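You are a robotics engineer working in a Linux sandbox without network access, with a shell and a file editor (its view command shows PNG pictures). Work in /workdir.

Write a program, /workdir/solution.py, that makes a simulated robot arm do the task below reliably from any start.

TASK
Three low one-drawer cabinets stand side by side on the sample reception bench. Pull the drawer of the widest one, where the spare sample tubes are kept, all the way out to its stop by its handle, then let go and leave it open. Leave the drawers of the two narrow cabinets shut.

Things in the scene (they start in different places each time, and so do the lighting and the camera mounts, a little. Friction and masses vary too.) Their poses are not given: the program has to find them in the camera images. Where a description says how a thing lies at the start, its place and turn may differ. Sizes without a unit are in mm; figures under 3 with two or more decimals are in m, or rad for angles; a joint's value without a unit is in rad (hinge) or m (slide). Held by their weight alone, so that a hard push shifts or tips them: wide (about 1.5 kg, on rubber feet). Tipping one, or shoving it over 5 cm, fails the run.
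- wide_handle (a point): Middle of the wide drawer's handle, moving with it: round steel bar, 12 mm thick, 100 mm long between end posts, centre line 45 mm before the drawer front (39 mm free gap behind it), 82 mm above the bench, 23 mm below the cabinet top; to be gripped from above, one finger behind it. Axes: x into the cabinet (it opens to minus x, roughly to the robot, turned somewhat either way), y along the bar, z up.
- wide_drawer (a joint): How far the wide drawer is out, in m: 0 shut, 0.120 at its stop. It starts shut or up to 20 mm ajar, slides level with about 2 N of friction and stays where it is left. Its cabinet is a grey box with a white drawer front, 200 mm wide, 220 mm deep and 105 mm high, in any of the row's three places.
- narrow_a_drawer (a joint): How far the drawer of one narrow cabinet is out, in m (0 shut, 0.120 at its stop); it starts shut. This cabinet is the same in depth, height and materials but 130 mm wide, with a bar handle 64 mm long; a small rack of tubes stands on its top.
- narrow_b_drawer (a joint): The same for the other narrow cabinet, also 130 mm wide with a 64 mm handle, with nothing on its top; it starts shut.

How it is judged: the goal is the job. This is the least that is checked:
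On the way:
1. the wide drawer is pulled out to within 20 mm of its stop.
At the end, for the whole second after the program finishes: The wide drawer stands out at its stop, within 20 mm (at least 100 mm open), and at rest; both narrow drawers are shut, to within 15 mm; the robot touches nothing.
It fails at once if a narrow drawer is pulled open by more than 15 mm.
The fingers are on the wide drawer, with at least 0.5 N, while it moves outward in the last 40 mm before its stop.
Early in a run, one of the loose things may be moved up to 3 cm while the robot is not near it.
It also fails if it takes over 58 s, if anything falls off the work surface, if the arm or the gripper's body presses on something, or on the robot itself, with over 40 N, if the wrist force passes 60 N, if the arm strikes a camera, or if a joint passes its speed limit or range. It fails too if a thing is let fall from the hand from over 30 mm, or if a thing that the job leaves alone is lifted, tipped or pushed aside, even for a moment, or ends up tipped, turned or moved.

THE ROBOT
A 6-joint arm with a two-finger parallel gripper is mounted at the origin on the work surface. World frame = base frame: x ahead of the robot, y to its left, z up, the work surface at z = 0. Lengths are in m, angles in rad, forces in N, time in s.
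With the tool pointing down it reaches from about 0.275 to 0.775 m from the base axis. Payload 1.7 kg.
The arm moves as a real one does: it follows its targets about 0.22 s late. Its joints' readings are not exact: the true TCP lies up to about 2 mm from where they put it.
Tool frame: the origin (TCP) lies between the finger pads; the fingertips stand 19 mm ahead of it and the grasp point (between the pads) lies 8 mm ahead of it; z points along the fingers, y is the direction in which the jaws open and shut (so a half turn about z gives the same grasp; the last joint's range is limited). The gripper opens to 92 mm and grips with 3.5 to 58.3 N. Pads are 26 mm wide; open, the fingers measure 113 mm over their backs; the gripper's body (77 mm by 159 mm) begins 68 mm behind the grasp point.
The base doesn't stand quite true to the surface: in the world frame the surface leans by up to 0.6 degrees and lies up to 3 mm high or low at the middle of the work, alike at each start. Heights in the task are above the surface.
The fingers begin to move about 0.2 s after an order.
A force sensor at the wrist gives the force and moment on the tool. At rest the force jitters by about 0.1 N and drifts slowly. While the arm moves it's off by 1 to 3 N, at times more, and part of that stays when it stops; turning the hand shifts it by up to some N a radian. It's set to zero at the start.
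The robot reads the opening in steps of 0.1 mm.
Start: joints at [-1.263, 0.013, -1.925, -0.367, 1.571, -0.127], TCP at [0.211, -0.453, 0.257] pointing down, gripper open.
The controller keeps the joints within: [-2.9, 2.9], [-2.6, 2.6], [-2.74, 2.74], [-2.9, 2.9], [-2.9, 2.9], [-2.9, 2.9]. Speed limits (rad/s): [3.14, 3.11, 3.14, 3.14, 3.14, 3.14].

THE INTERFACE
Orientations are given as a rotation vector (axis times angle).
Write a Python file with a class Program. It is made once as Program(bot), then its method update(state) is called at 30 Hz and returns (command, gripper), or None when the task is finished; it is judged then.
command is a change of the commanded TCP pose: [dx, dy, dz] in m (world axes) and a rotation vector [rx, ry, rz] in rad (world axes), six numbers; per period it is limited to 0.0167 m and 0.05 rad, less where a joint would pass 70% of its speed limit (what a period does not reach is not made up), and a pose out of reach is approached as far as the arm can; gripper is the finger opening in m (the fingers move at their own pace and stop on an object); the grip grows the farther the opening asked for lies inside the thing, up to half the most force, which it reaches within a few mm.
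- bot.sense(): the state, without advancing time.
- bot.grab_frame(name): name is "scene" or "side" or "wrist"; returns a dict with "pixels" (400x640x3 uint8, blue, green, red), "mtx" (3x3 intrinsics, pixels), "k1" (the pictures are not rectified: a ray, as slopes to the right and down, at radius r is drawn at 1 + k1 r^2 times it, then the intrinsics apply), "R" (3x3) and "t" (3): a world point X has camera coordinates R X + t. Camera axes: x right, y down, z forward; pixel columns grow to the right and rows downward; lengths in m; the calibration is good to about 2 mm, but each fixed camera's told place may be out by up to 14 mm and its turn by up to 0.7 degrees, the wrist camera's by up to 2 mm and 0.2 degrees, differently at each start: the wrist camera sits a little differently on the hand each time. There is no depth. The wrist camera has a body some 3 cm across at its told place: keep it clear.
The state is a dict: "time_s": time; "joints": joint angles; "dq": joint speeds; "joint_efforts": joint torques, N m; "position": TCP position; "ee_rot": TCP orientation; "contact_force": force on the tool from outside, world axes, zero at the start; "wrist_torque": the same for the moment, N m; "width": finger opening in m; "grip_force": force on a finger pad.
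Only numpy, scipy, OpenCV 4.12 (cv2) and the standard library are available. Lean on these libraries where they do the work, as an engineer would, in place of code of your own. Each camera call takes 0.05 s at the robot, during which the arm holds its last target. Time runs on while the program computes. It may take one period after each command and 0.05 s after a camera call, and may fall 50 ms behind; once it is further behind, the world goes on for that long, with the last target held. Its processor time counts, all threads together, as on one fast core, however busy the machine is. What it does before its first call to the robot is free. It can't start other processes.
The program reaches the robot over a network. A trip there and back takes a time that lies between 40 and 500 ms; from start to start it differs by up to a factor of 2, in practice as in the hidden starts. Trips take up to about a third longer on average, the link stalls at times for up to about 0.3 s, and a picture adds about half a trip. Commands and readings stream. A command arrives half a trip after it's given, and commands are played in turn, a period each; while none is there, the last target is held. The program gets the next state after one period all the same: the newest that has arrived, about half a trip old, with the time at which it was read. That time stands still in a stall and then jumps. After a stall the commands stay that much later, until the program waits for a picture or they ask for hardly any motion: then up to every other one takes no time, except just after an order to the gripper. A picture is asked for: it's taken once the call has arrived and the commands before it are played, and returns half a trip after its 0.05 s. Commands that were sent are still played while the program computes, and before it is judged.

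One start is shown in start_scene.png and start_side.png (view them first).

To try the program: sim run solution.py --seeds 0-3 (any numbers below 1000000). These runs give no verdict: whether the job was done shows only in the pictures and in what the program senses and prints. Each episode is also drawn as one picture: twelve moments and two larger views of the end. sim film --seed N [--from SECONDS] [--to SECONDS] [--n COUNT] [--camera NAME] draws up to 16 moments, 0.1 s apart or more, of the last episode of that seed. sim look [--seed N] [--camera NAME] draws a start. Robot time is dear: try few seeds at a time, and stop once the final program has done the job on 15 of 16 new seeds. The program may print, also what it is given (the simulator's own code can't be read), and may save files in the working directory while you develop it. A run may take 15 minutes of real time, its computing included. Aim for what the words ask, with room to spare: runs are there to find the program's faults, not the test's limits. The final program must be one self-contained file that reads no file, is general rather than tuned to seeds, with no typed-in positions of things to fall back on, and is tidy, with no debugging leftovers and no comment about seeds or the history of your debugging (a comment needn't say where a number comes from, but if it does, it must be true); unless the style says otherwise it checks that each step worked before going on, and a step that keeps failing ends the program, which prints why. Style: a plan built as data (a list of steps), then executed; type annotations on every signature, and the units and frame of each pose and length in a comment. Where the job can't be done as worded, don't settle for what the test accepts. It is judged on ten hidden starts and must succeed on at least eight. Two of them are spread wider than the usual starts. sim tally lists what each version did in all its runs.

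View /workdir/start_scene.png

View /workdir/start_side.png

```bash
cd /workdir; ls -la; sim --help; sim run --help; sim look --help; nproc; python3 -V
```

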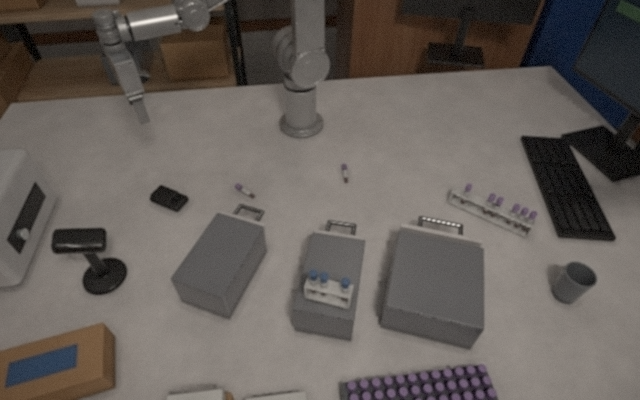

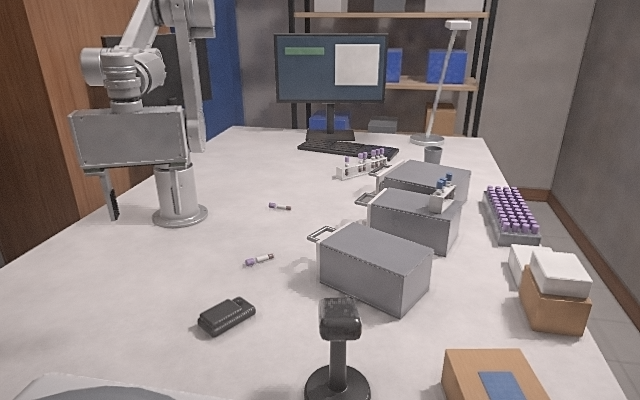

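```text
total 692
drwxr-xr-x  3 agent agent   4096 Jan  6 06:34 .
drwxr-xr-x 23 root  root    4096 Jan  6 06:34 ..
drwxr-xr-x  2 agent agent   4096 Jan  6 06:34 pics
-rw-r--r--  1 agent agent 342097 Jan  1  1970 start_scene.png
-rw-r--r--  1 agent agent 349163 Jan  1  1970 start_side.png
usage: sim [-h] {run,look,film,tally} ...

positional arguments:
  {run,look,film,tally}

options:
  -h, --help            show this help message and exit
usage: sim run [-h] [--seeds SEEDS] [--film] program

positional arguments:
  program

options:
  -h, --help     show this help message and exit
  --seeds SEEDS
  --film
usage: sim look [-h] [--seed SEED] [--camera CAMERA]

options:
  -h, --help       show this help message and exit
  --seed SEED
  --camera CAMERA
4
Python 3.13.15
```

```bash
cd /workdir; for s in 0 1 2 3 4 5; do sim look --seed $s; done; sim look --seed 0 --camera wrist; ls pics; sim tally
```

```text
picture: /workdir/pics/look_1.png
picture: /workdir/pics/look_2.png
picture: /workdir/pics/look_3.png
picture: /workdir/pics/look_4.png
picture: /workdir/pics/look_5.png
picture: /workdir/pics/look_6.png
picture: /workdir/pics/look_7.png
look_1.png
look_2.png
look_3.png
look_4.png
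look_5.png
look_6.png
look_7.png
no runs yet
```

```bash
cd /workdir; python3 -c "
import cv2,numpy as np
ims=[cv2.imread(f'pics/look_{i}.png') for i in range(1,8)]
print([i.shape for i in ims])
cv2.imwrite('m.png',np.vstack([np.hstack(ims[0:2]),np.hstack(ims[2:4]),np.hstack(ims[4:6])]))
"
```

View /workdir/m.png

View /workdir/pics/look_7.png

```text
[(400, 640, 3), (400, 640, 3), (400, 640, 3), (400, 640, 3), (400, 640, 3), (400, 640, 3), (400, 640, 3)]
```

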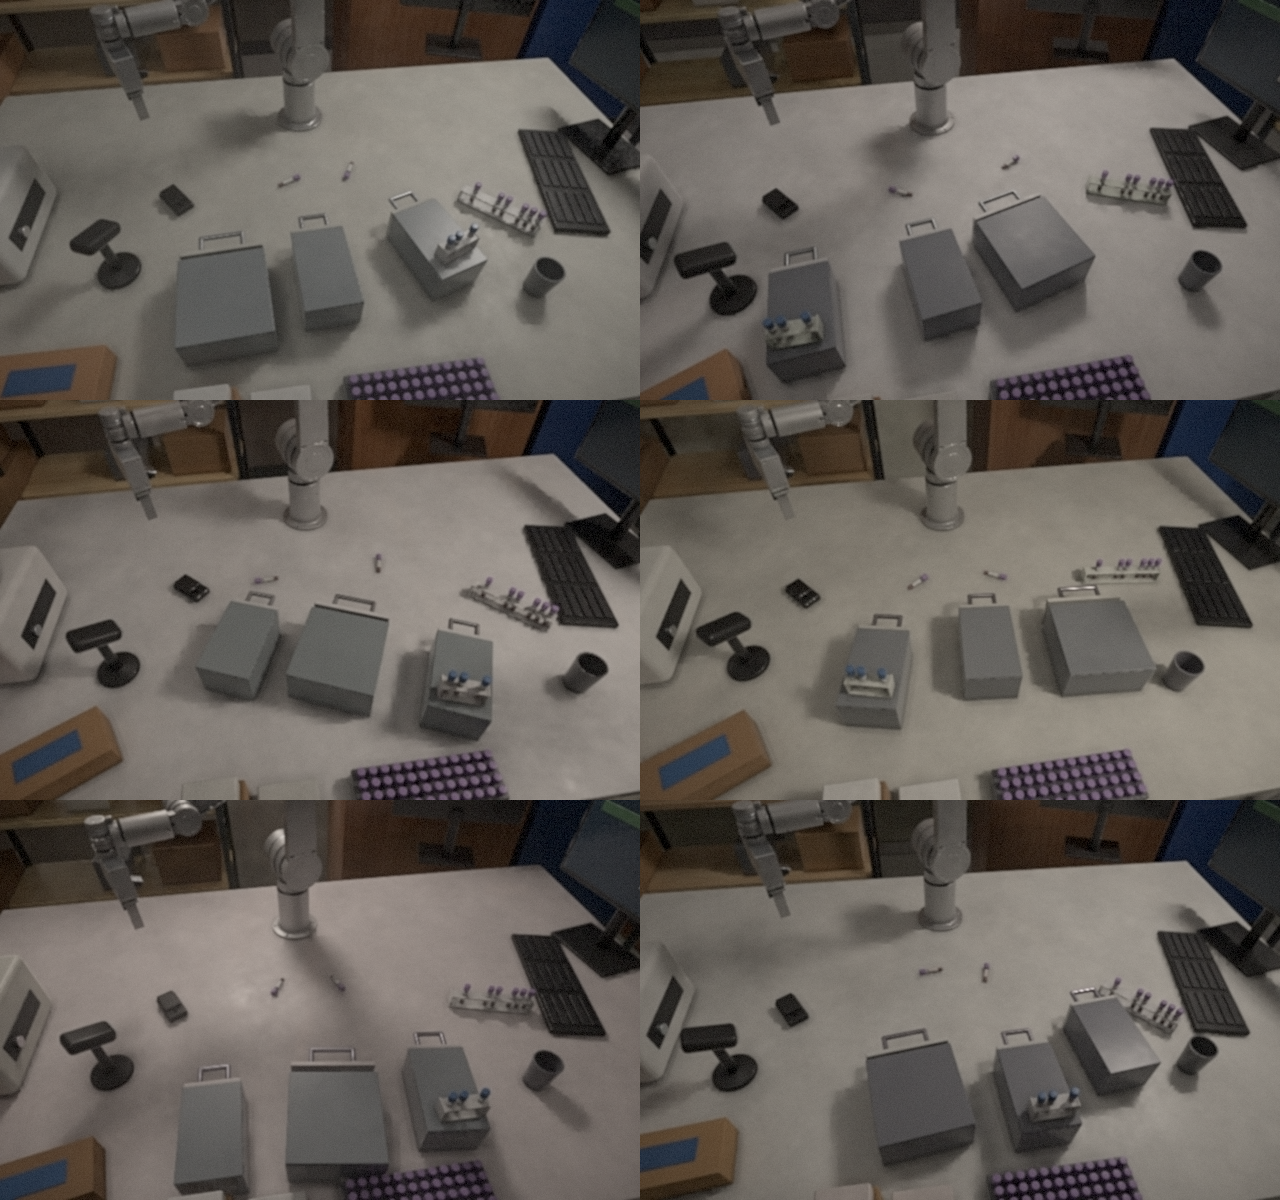

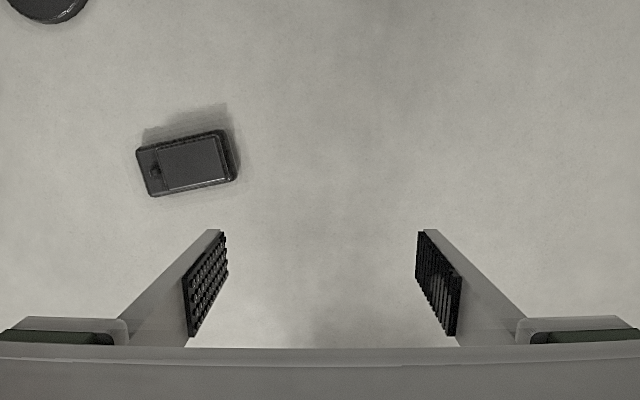

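```bash
cd /workdir; mkdir -p data; cat > probe.py <<'E'
import numpy as np, pickle, time
from scipy.spatial.transform import Rotation as Rot
np.set_printoptions(precision=4,suppress=True)
class Program:
    def __init__(s,bot):
        s.bot=bot; st=bot.sense(); print(st)
        for n in ('scene','side','wrist'):
            f=bot.grab_frame(n); print(n,f['mtx'],f['k1'],f['R'],-f['R'].T@f['t'],list(f), bot.sense()['time_s'])
        R=Rot.from_rotvec(st['ee_rot']).as_matrix(); print('tool',R)
        print('cam in tool',R.T@(-f['R'].T@f['t']-st['position']),R.T@f['R'].T)
    def update(s,st): return None
E
sim run probe.py --seeds 0
```

```text
seed 0: ran (3.21 s)
  peaks (forces smoothed over 0.04 s; joint_speed as a share of its limit): {'wrist_N': 0.03, 'joint_speed': 0.0}
  printed:
    {'time_s': 0.0, 'joints': array([-1.2628,  0.0133, -1.926 , -0.3672,  1.5708, -0.1268]), 'dq': array([ 0.0011, -0.0005, -0.0021, -0.0011, -0.0016,  0.0003]), 'joint_efforts': array([ -0.0213, -13.3108,  15.5156,  -3.2067,  -0.0096,   0.0154]), 'position': array([ 0.2105, -0.4533,  0.257 ]), 'ee_rot': array([-2.6476,  1.6895,  0.0015]), 'contact_force': array([0., 0., 0.]), 'wrist_torque': array([-0.0001, -0.0011,  0.0007]), 'grip_force': 0.0, 'width': 0.09192199999999999}
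    scene [[404.3109   0.     312.8177]
     [  0.     404.3109 201.4485]
     [  0.       0.       1.    ]] -0.018393020998826046 [[ 0.1364  0.9906  0.0091]
     [ 0.7496 -0.0972 -0.6548]
     [-0.6477  0.0962 -0.7558]] [ 1.1563 -0.1154  0.9088] ['pixels', 'mtx', 'k1', 'R', 't'] 0.4667
    side [[426.1326   0.     324.5367]
     [  0.     426.1326 200.5164]
     [  0.       0.       1.    ]] 0.025661024894681375 [[ 0.9847  0.1742  0.0099]
     [ 0.0785 -0.3914 -0.9169]
     [-0.1559  0.9036 -0.399 ]] [ 0.6438 -1.0549  0.5378] ['pixels', 'mtx', 'k1', 'R', 't'] 1.075
    wrist [[355.1726   0.     322.0383]
     [  0.     355.1726 196.5956]
     [  0.       0.       1.    ]] -0.05681059264127717 [[-0.9064 -0.4224 -0.0005]
     [-0.4096  0.8786  0.2453]
     [-0.1032  0.2226 -0.9694]] [ 0.2386 -0.5165  0.3987] ['pixels', 'mtx', 'k1', 'R', 't'] 1.7083
    tool [[ 0.4212 -0.9069 -0.0004]
     [-0.9069 -0.4212  0.0012]
     [-0.0013 -0.0002 -1.    ]]
    cam in tool [ 0.069   0.0012 -0.1418] [[ 0.0013 -0.9697 -0.2441]
     [ 1.      0.0013 -0.    ]
     [ 0.0003 -0.2441  0.9697]]
1 run
```

```bash
cd /workdir; for s in $(seq 6 29); do sim look --seed $s >/dev/null; done; ls pics | wc -l
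cat > co.py <<'E'
import numpy as np, cv2, time
F=dict(mtx=np.array([[404.3109,0,312.8177],[0,404.3109,201.4485],[0,0,1]]),k1=-0.0184,R=np.array([[0.1364,0.9906,0.0091],[0.7496,-0.0972,-0.6548],[-0.6477,0.0962,-0.7558]]))
F['t']=-F['R']@np.array([1.1563,-0.1154,0.9088])
def proj(f,X):
    c=X@f['R'].T+f['t']; s=c[...,:2]/c[...,2:]; s=s*(1+f['k1']*(s**2).sum(-1,keepdims=True))
    return s*f['mtx'][[0,1],[0,1]]+f['mtx'][:2,2]
if __name__=='__main__':
    xs=np.arange(0.2,1.0,0.003); ys=np.arange(-0.6,0.6,0.003)
    X=np.stack(np.broadcast_arrays(xs[:,None],ys[None],0.105),-1)
    m=proj(F,X).astype(np.float32)
    out=[cv2.convertScaleAbs(cv2.remap(cv2.imread(f'pics/look_{i}.png'),m,None,1),alpha=1.5) for i in [1]+list(range(8,31))]
    cv2.imwrite('m.png',np.vstack([np.hstack(out[i:i+4]) for i in range(0,24,4)]))
E
python3 co.py
```

View /workdir/m.png

```text
31
```

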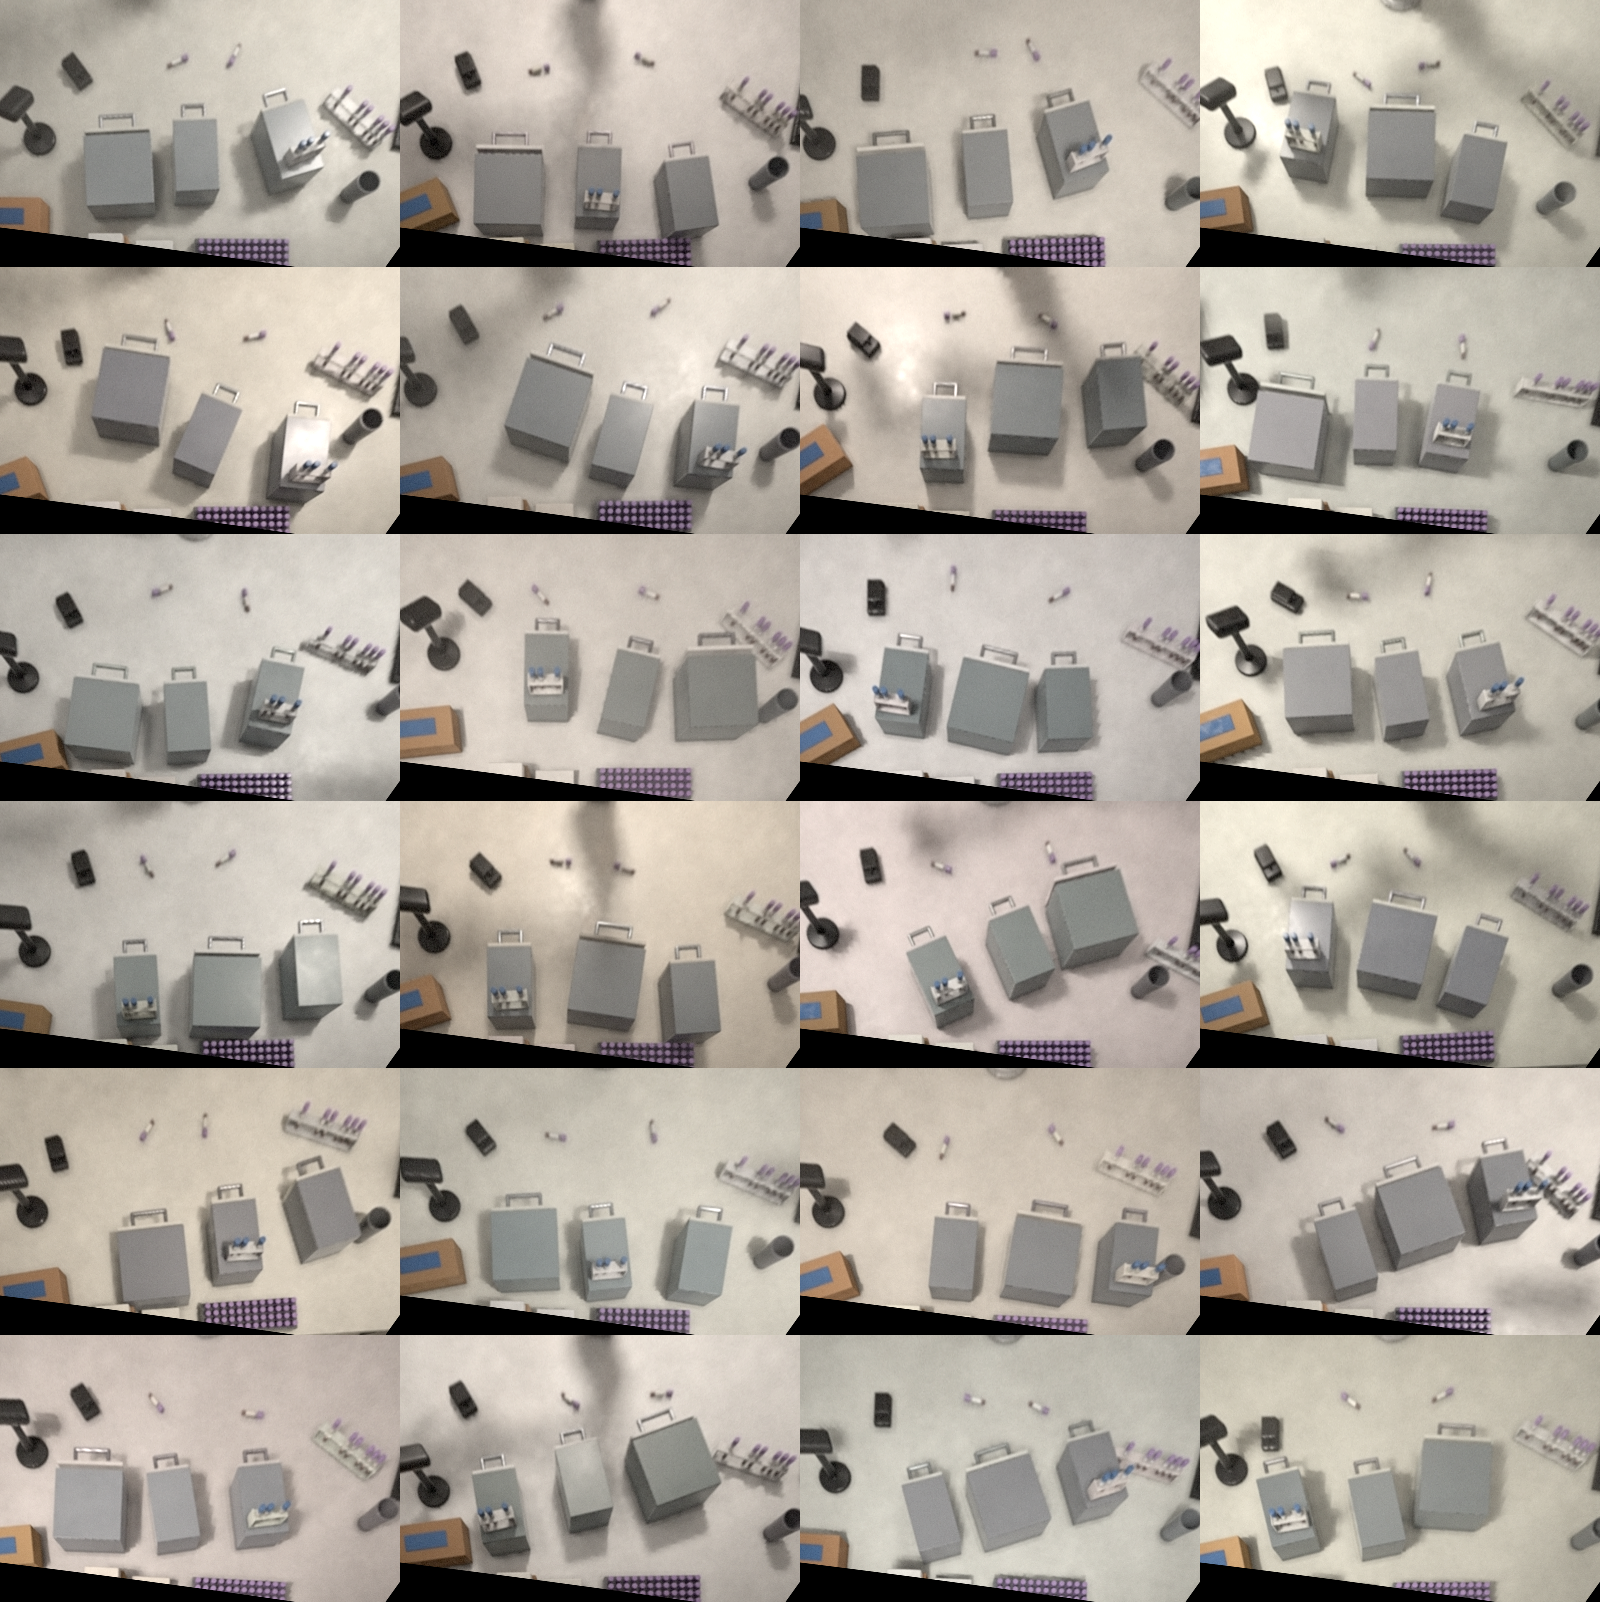

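```bash
cd /workdir; cat > probe.py <<'E'
import numpy as np, pickle, time
from scipy.spatial.transform import Rotation as Rot
np.set_printoptions(precision=4,suppress=True)
def down(y): return Rot.from_euler('z',y)*Rot.from_euler('x',np.pi)
class Program:
    def __init__(s,bot):
        s.bot=bot; s.st=bot.sense(); s.p=s.st['position'].copy(); s.R=Rot.from_rotvec(s.st['ee_rot']); s.g=s.run(); s.fr=[]; s.w=0.092
    def move(s,p,R):
        d=np.array(p)-s.p; r=(R*s.R.inv()).as_rotvec()
        n=int(30*max(np.linalg.norm(d)/0.2,np.linalg.norm(r)/0.7,0.4))
        u=np.linspace(0,1,n+1); u=np.diff(u*u*(3-2*u))
        for k in u: yield np.r_[d*k,r*k]
        s.p=np.array(p); s.R=R
        for i in range(30):
            yield np.zeros(6)
            if i%5==0: print(round(s.st['time_s'],2),s.st['position']-s.p,np.abs(s.st['dq']).max().round(3),s.st['contact_force'])
        print(s.st['joints'],(Rot.from_rotvec(s.st['ee_rot'])*R.inv()).as_rotvec())
    def run(s):
        s.fr+=[s.bot.grab_frame('scene'),s.bot.grab_frame('side')]
        for p in ([0.62,-0.19,0.33],[0.535,-0.25,0.24],[0.535,-0.25,0.16]):
            yield from s.move(p,down(-np.pi/2))
            s.fr.append(s.bot.grab_frame('wrist'))
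        pickle.dump(s.fr,open('data/p0.pkl','wb'))
    def update(s,st):
        s.st=st; c=next(s.g,None)
        return None if c is None else (c,s.w)
E
sim run probe.py --seeds 0; python3 -c "
import pickle,cv2,numpy as np
f=pickle.load(open('data/p0.pkl','rb'))
cv2.imwrite('m.png',np.vstack([cv2.resize(x['pixels'],None,fx=2,fy=2,interpolation=2) for x in f[2:]]))"
```

View /workdir/m.png

```text
seed 0: ran (11.08 s)
  peaks (forces smoothed over 0.04 s; joint_speed as a share of its limit): {'wrist_N': 1.19, 'joint_speed': 0.3}
  printed:
    3.57 [-0.0649 -0.0422 -0.0073] 0.606 [ 1.3717 -2.2571 -0.2857]
    3.73 [-0.0368 -0.0239 -0.0023] 0.537 [ 1.2073 -0.595   0.341 ]
    3.9 [-0.016  -0.0103  0.0012] 0.391 [ 1.7718 -0.8944 -1.1304]
    4.07 [-0.0042 -0.0027  0.0027] 0.17 [ 1.5667 -0.6841  1.0257]
    4.23 [-0.0011 -0.0007  0.0013] 0.028 [ 1.4193 -0.8004  0.0595]
    4.4 [-0.0004 -0.0004  0.001 ] 0.009 [ 1.0719 -0.4805 -0.1051]
    [-0.3953  0.4332 -1.1707 -0.0339  1.5697  1.1758] [-0.0013 -0.0003 -0.0003]
    5.88 [0.0812 0.0581 0.0821] 0.499 [ 1.9551 -1.2193  1.5806]
    6.05 [0.0623 0.0446 0.0612] 0.903 [ 1.9089 -0.1565  0.7949]
    6.22 [0.0323 0.0236 0.0295] 0.852 [-0.1365 -2.4641  0.6759]
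    6.38 [0.0103 0.0092 0.0065] 0.417 [ 0.63   -1.3815 -0.6026]
    6.55 [0.0029 0.0033 0.    ] 0.093 [ 0.4814 -1.1892 -0.3892]
    6.71 [0.0016 0.001  0.0009] 0.026 [ 1.7382 -0.3535  0.2689]
    [-0.5429  0.3104 -1.6343 -0.3743  1.5697  1.0271] [-0.0012  0.0002  0.0008]
    7.96 [ 0.0001 -0.0002  0.0805] 0.002 [ 1.337  -0.3694 -0.0625]
    8.12 [ 0.0008 -0.0006  0.08  ] 0.286 [ 0.9726 -0.1324  1.265 ]
    8.28 [ 0.0018 -0.0013  0.0576] 0.669 [ 1.8611 -0.5662  0.6403]
    8.45 [-0.0002 -0.0001  0.016 ] 0.377 [-0.3414 -0.9743 -0.7586]
    8.62 [ 0.     -0.0002  0.0045] 0.097 [ 1.3927 -1.1961 -0.5165]
    8.76 [ 0.0007 -0.0006  0.0037] 0.021 [ 1.8899 -0.2958  0.1514]
    [-0.5443  0.4288 -1.7544 -0.6151  1.5696  1.0265] [-0.0024 -0.0017 -0.    ]
seed 0 drawn, picture: /workdir/pics/film_2_0.png
1 run
```

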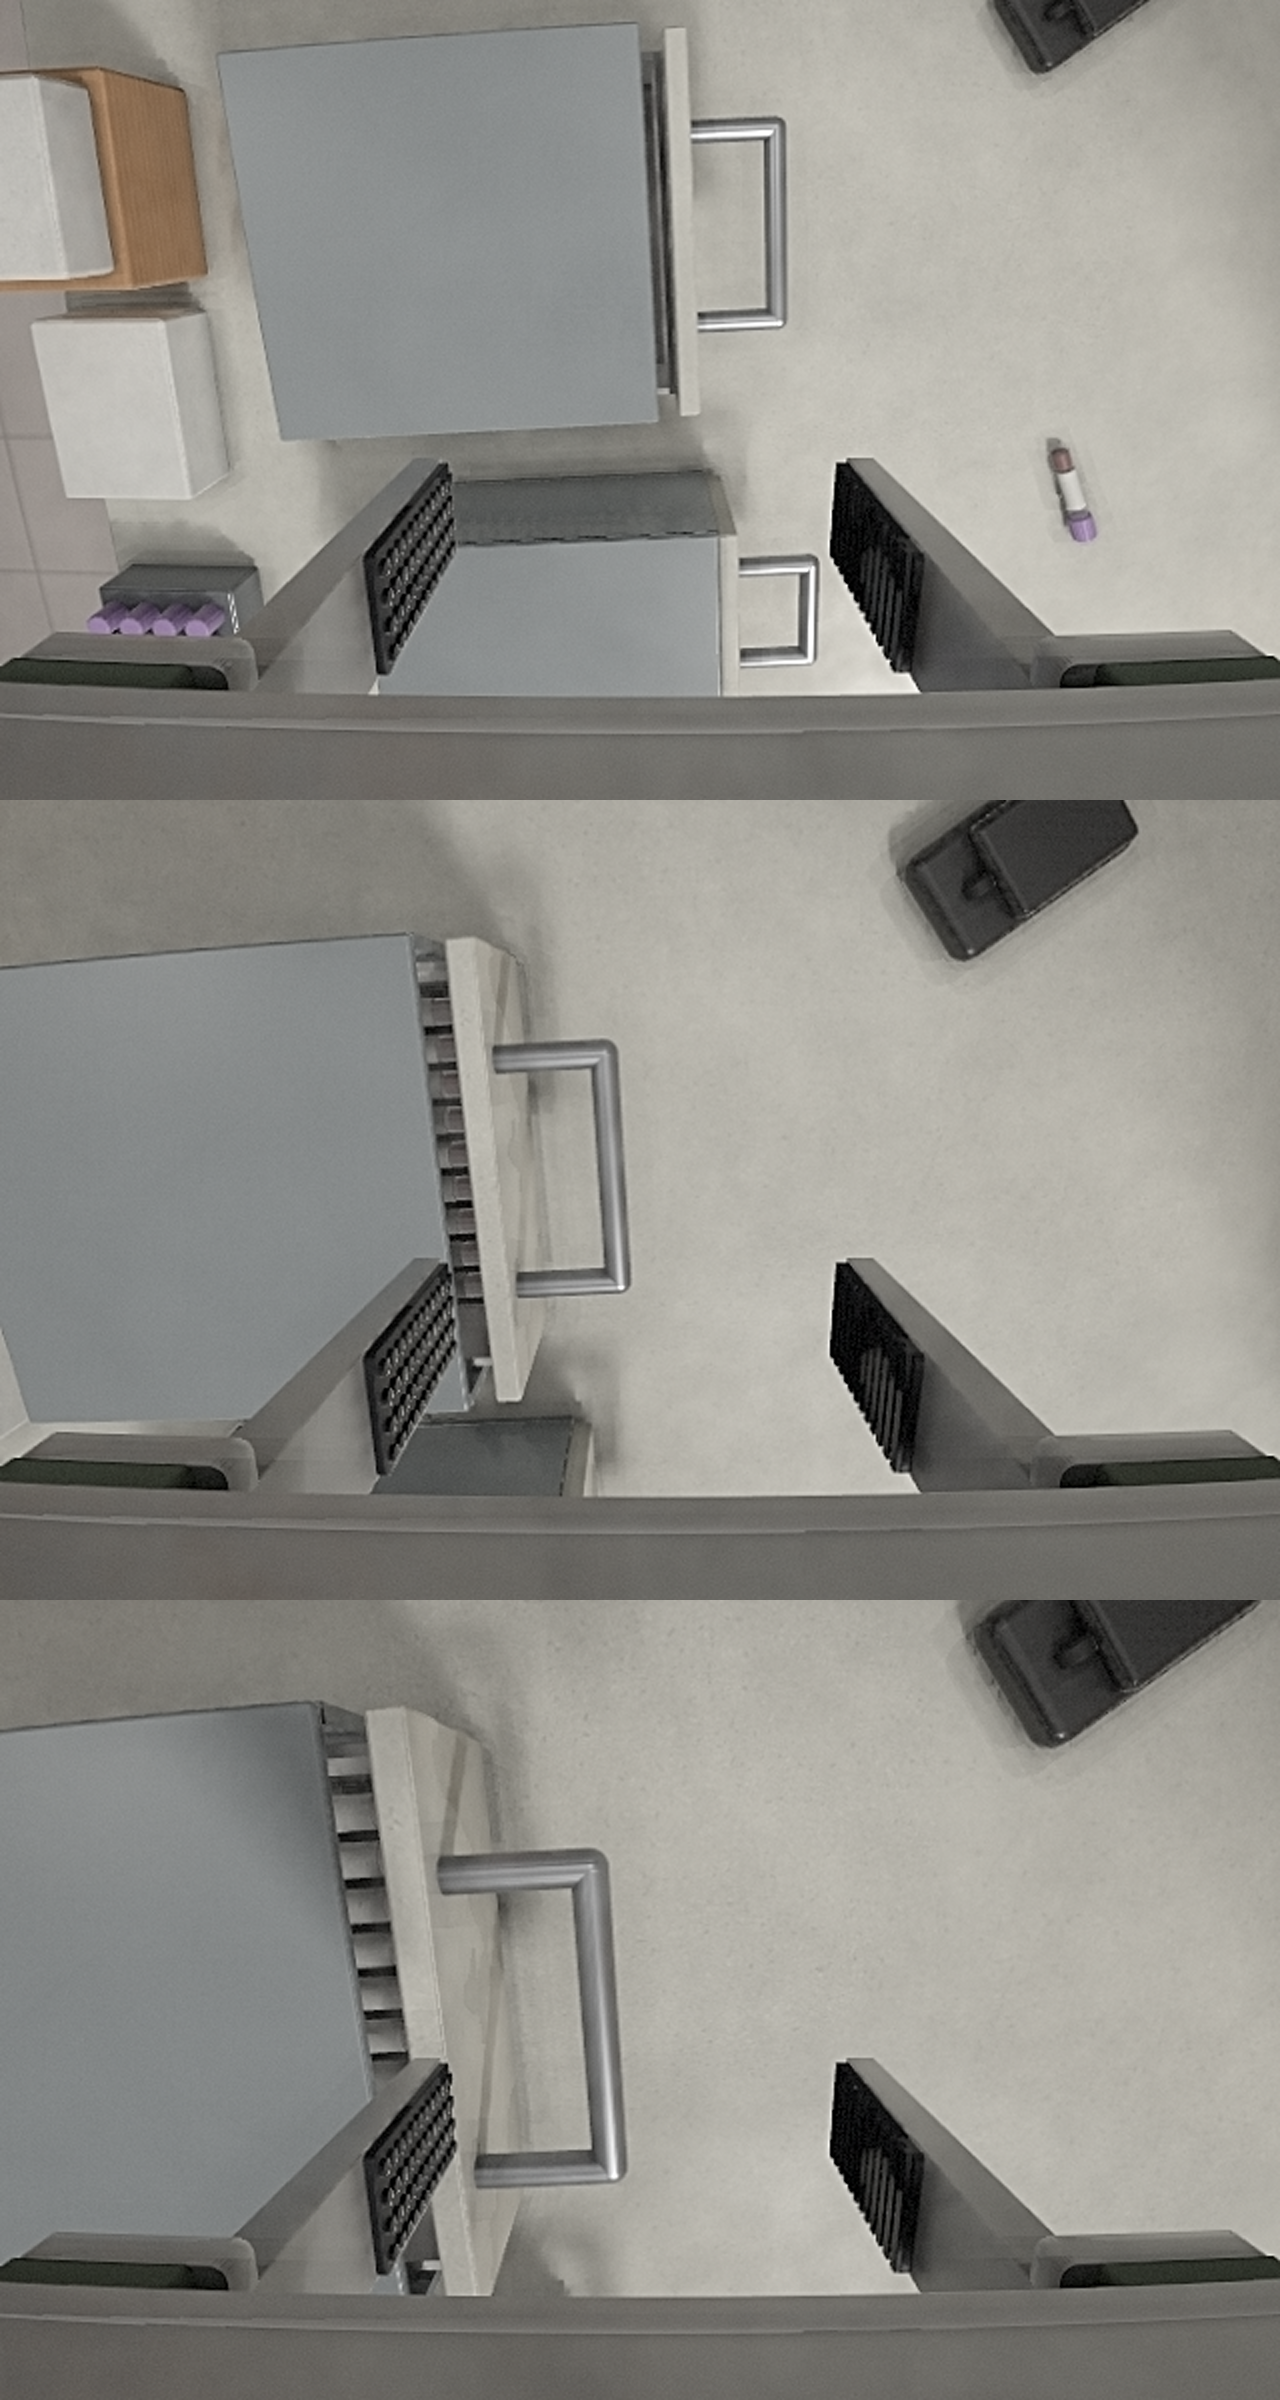

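```bash
cd /workdir; cat > meas.py <<'E'
import pickle,cv2,numpy as np
np.set_printoptions(precision=4,suppress=True)
f=pickle.load(open('data/p0.pkl','rb'))
def ray(f,u,v):
    s=cv2.undistortPoints(np.array([[[(u-.5)/2,(v-.5)/2]]]),f['mtx'],np.array([f['k1'],0,0,0]))[0,0]
    return -f['R'].T@f['t'], f['R'].T@np.r_[s,1]
def bp(f,u,v,z):
    c,d=ray(f,u,v); return c+d*(z-c[2])/d[2]
P=[bp(f[2],*p,0.105) for p in [(218,53),(638,23),(657,421),(281,440)]]
print(np.array(P),[np.linalg.norm(P[i]-P[i-1]) for i in range(4)])
o=(P[1]+P[2])/2; ex=(P[0]+P[3])/2-o; ex/=np.linalg.norm(ex); ey=np.cross([0,0,1],ex)
L=lambda X: np.array([(X-o)@ex,(X-o)@ey,X[2]])
print(o,np.arctan2(ex[1],ex[0]))
for p in [(665,29),(685,28),(699,414),(681,415)]: print('front',L(bp(f[2],*p,0.105)))
for p in [(691,118),(691,141),(764,160),(786,160),(697,313),(697,331)]: print('handle',L(bp(f[2],*p,0.082)))
for p in [(718,560),(737,560)]: print('narrow front',L(bp(f[2],*p,0.105)))
def tri(obs):
    A=0;b=0
    for i,u,v in obs:
        c,d=ray(f[i],u,v); d/=np.linalg.norm(d); M=np.eye(3)-np.outer(d,d); A=A+M;b=b+M@c
    return L(np.linalg.solve(A,b))
print(tri([(2,638,23),(3,410,133),(4,319,101)]),tri([(2,665,29),(3,446,138),(4,367,110)]),tri([(2,685,28),(3,474,137),(4,405,107)]),tri([(2,775,128),(3,604,252),(4,592,267)]))
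print(L(bp(f[4],492,155,0.005)))
from co import proj
out=[]
for x in f[:2]:
    im=cv2.resize(x['pixels'],None,fx=2,fy=2,interpolation=2)
    for p in P:
        for z in (0.105,0): cv2.circle(im,tuple((proj(x,np.r_[p[:2],z])*2+.5).astype(int)),2,(0,0,255),-1)
    out.append(im)
cv2.imwrite('m.png',np.vstack(out))
E
python3 meas.py
```

View /workdir/m.png

```text
[[ 0.8288 -0.3392  0.105 ]
 [ 0.6222 -0.3495  0.105 ]
 [ 0.6122 -0.1516  0.105 ]
 [ 0.819  -0.1402  0.105 ]] [np.float64(0.19919299962322756), np.float64(0.2068036493060602), np.float64(0.19807180028583807), np.float64(0.20717686973575253)]
[ 0.6172 -0.2505  0.105 ] 0.05239926298078625
front [-0.0129 -0.0957  0.105 ]
front [-0.0225 -0.0957  0.105 ]
front [-0.0226  0.0963  0.105 ]
front [-0.0129  0.0963  0.105 ]
handle [-0.0253 -0.0571  0.082 ]
handle [-0.0249 -0.0456  0.082 ]
handle [-0.063  -0.0343  0.082 ]
handle [-0.0746 -0.0337  0.082 ]
handle [-0.0248  0.045   0.082 ]
handle [-0.0245  0.055   0.082 ]
narrow front [-0.0306  0.183   0.105 ]
narrow front [-0.0415  0.1836  0.105 ]
[-0.0001 -0.0996  0.1015] [-0.013  -0.0967  0.1006] [-0.023  -0.0969  0.0985] [-0.0693 -0.05    0.0813]
[-0.0267 -0.0913  0.005 ]
```

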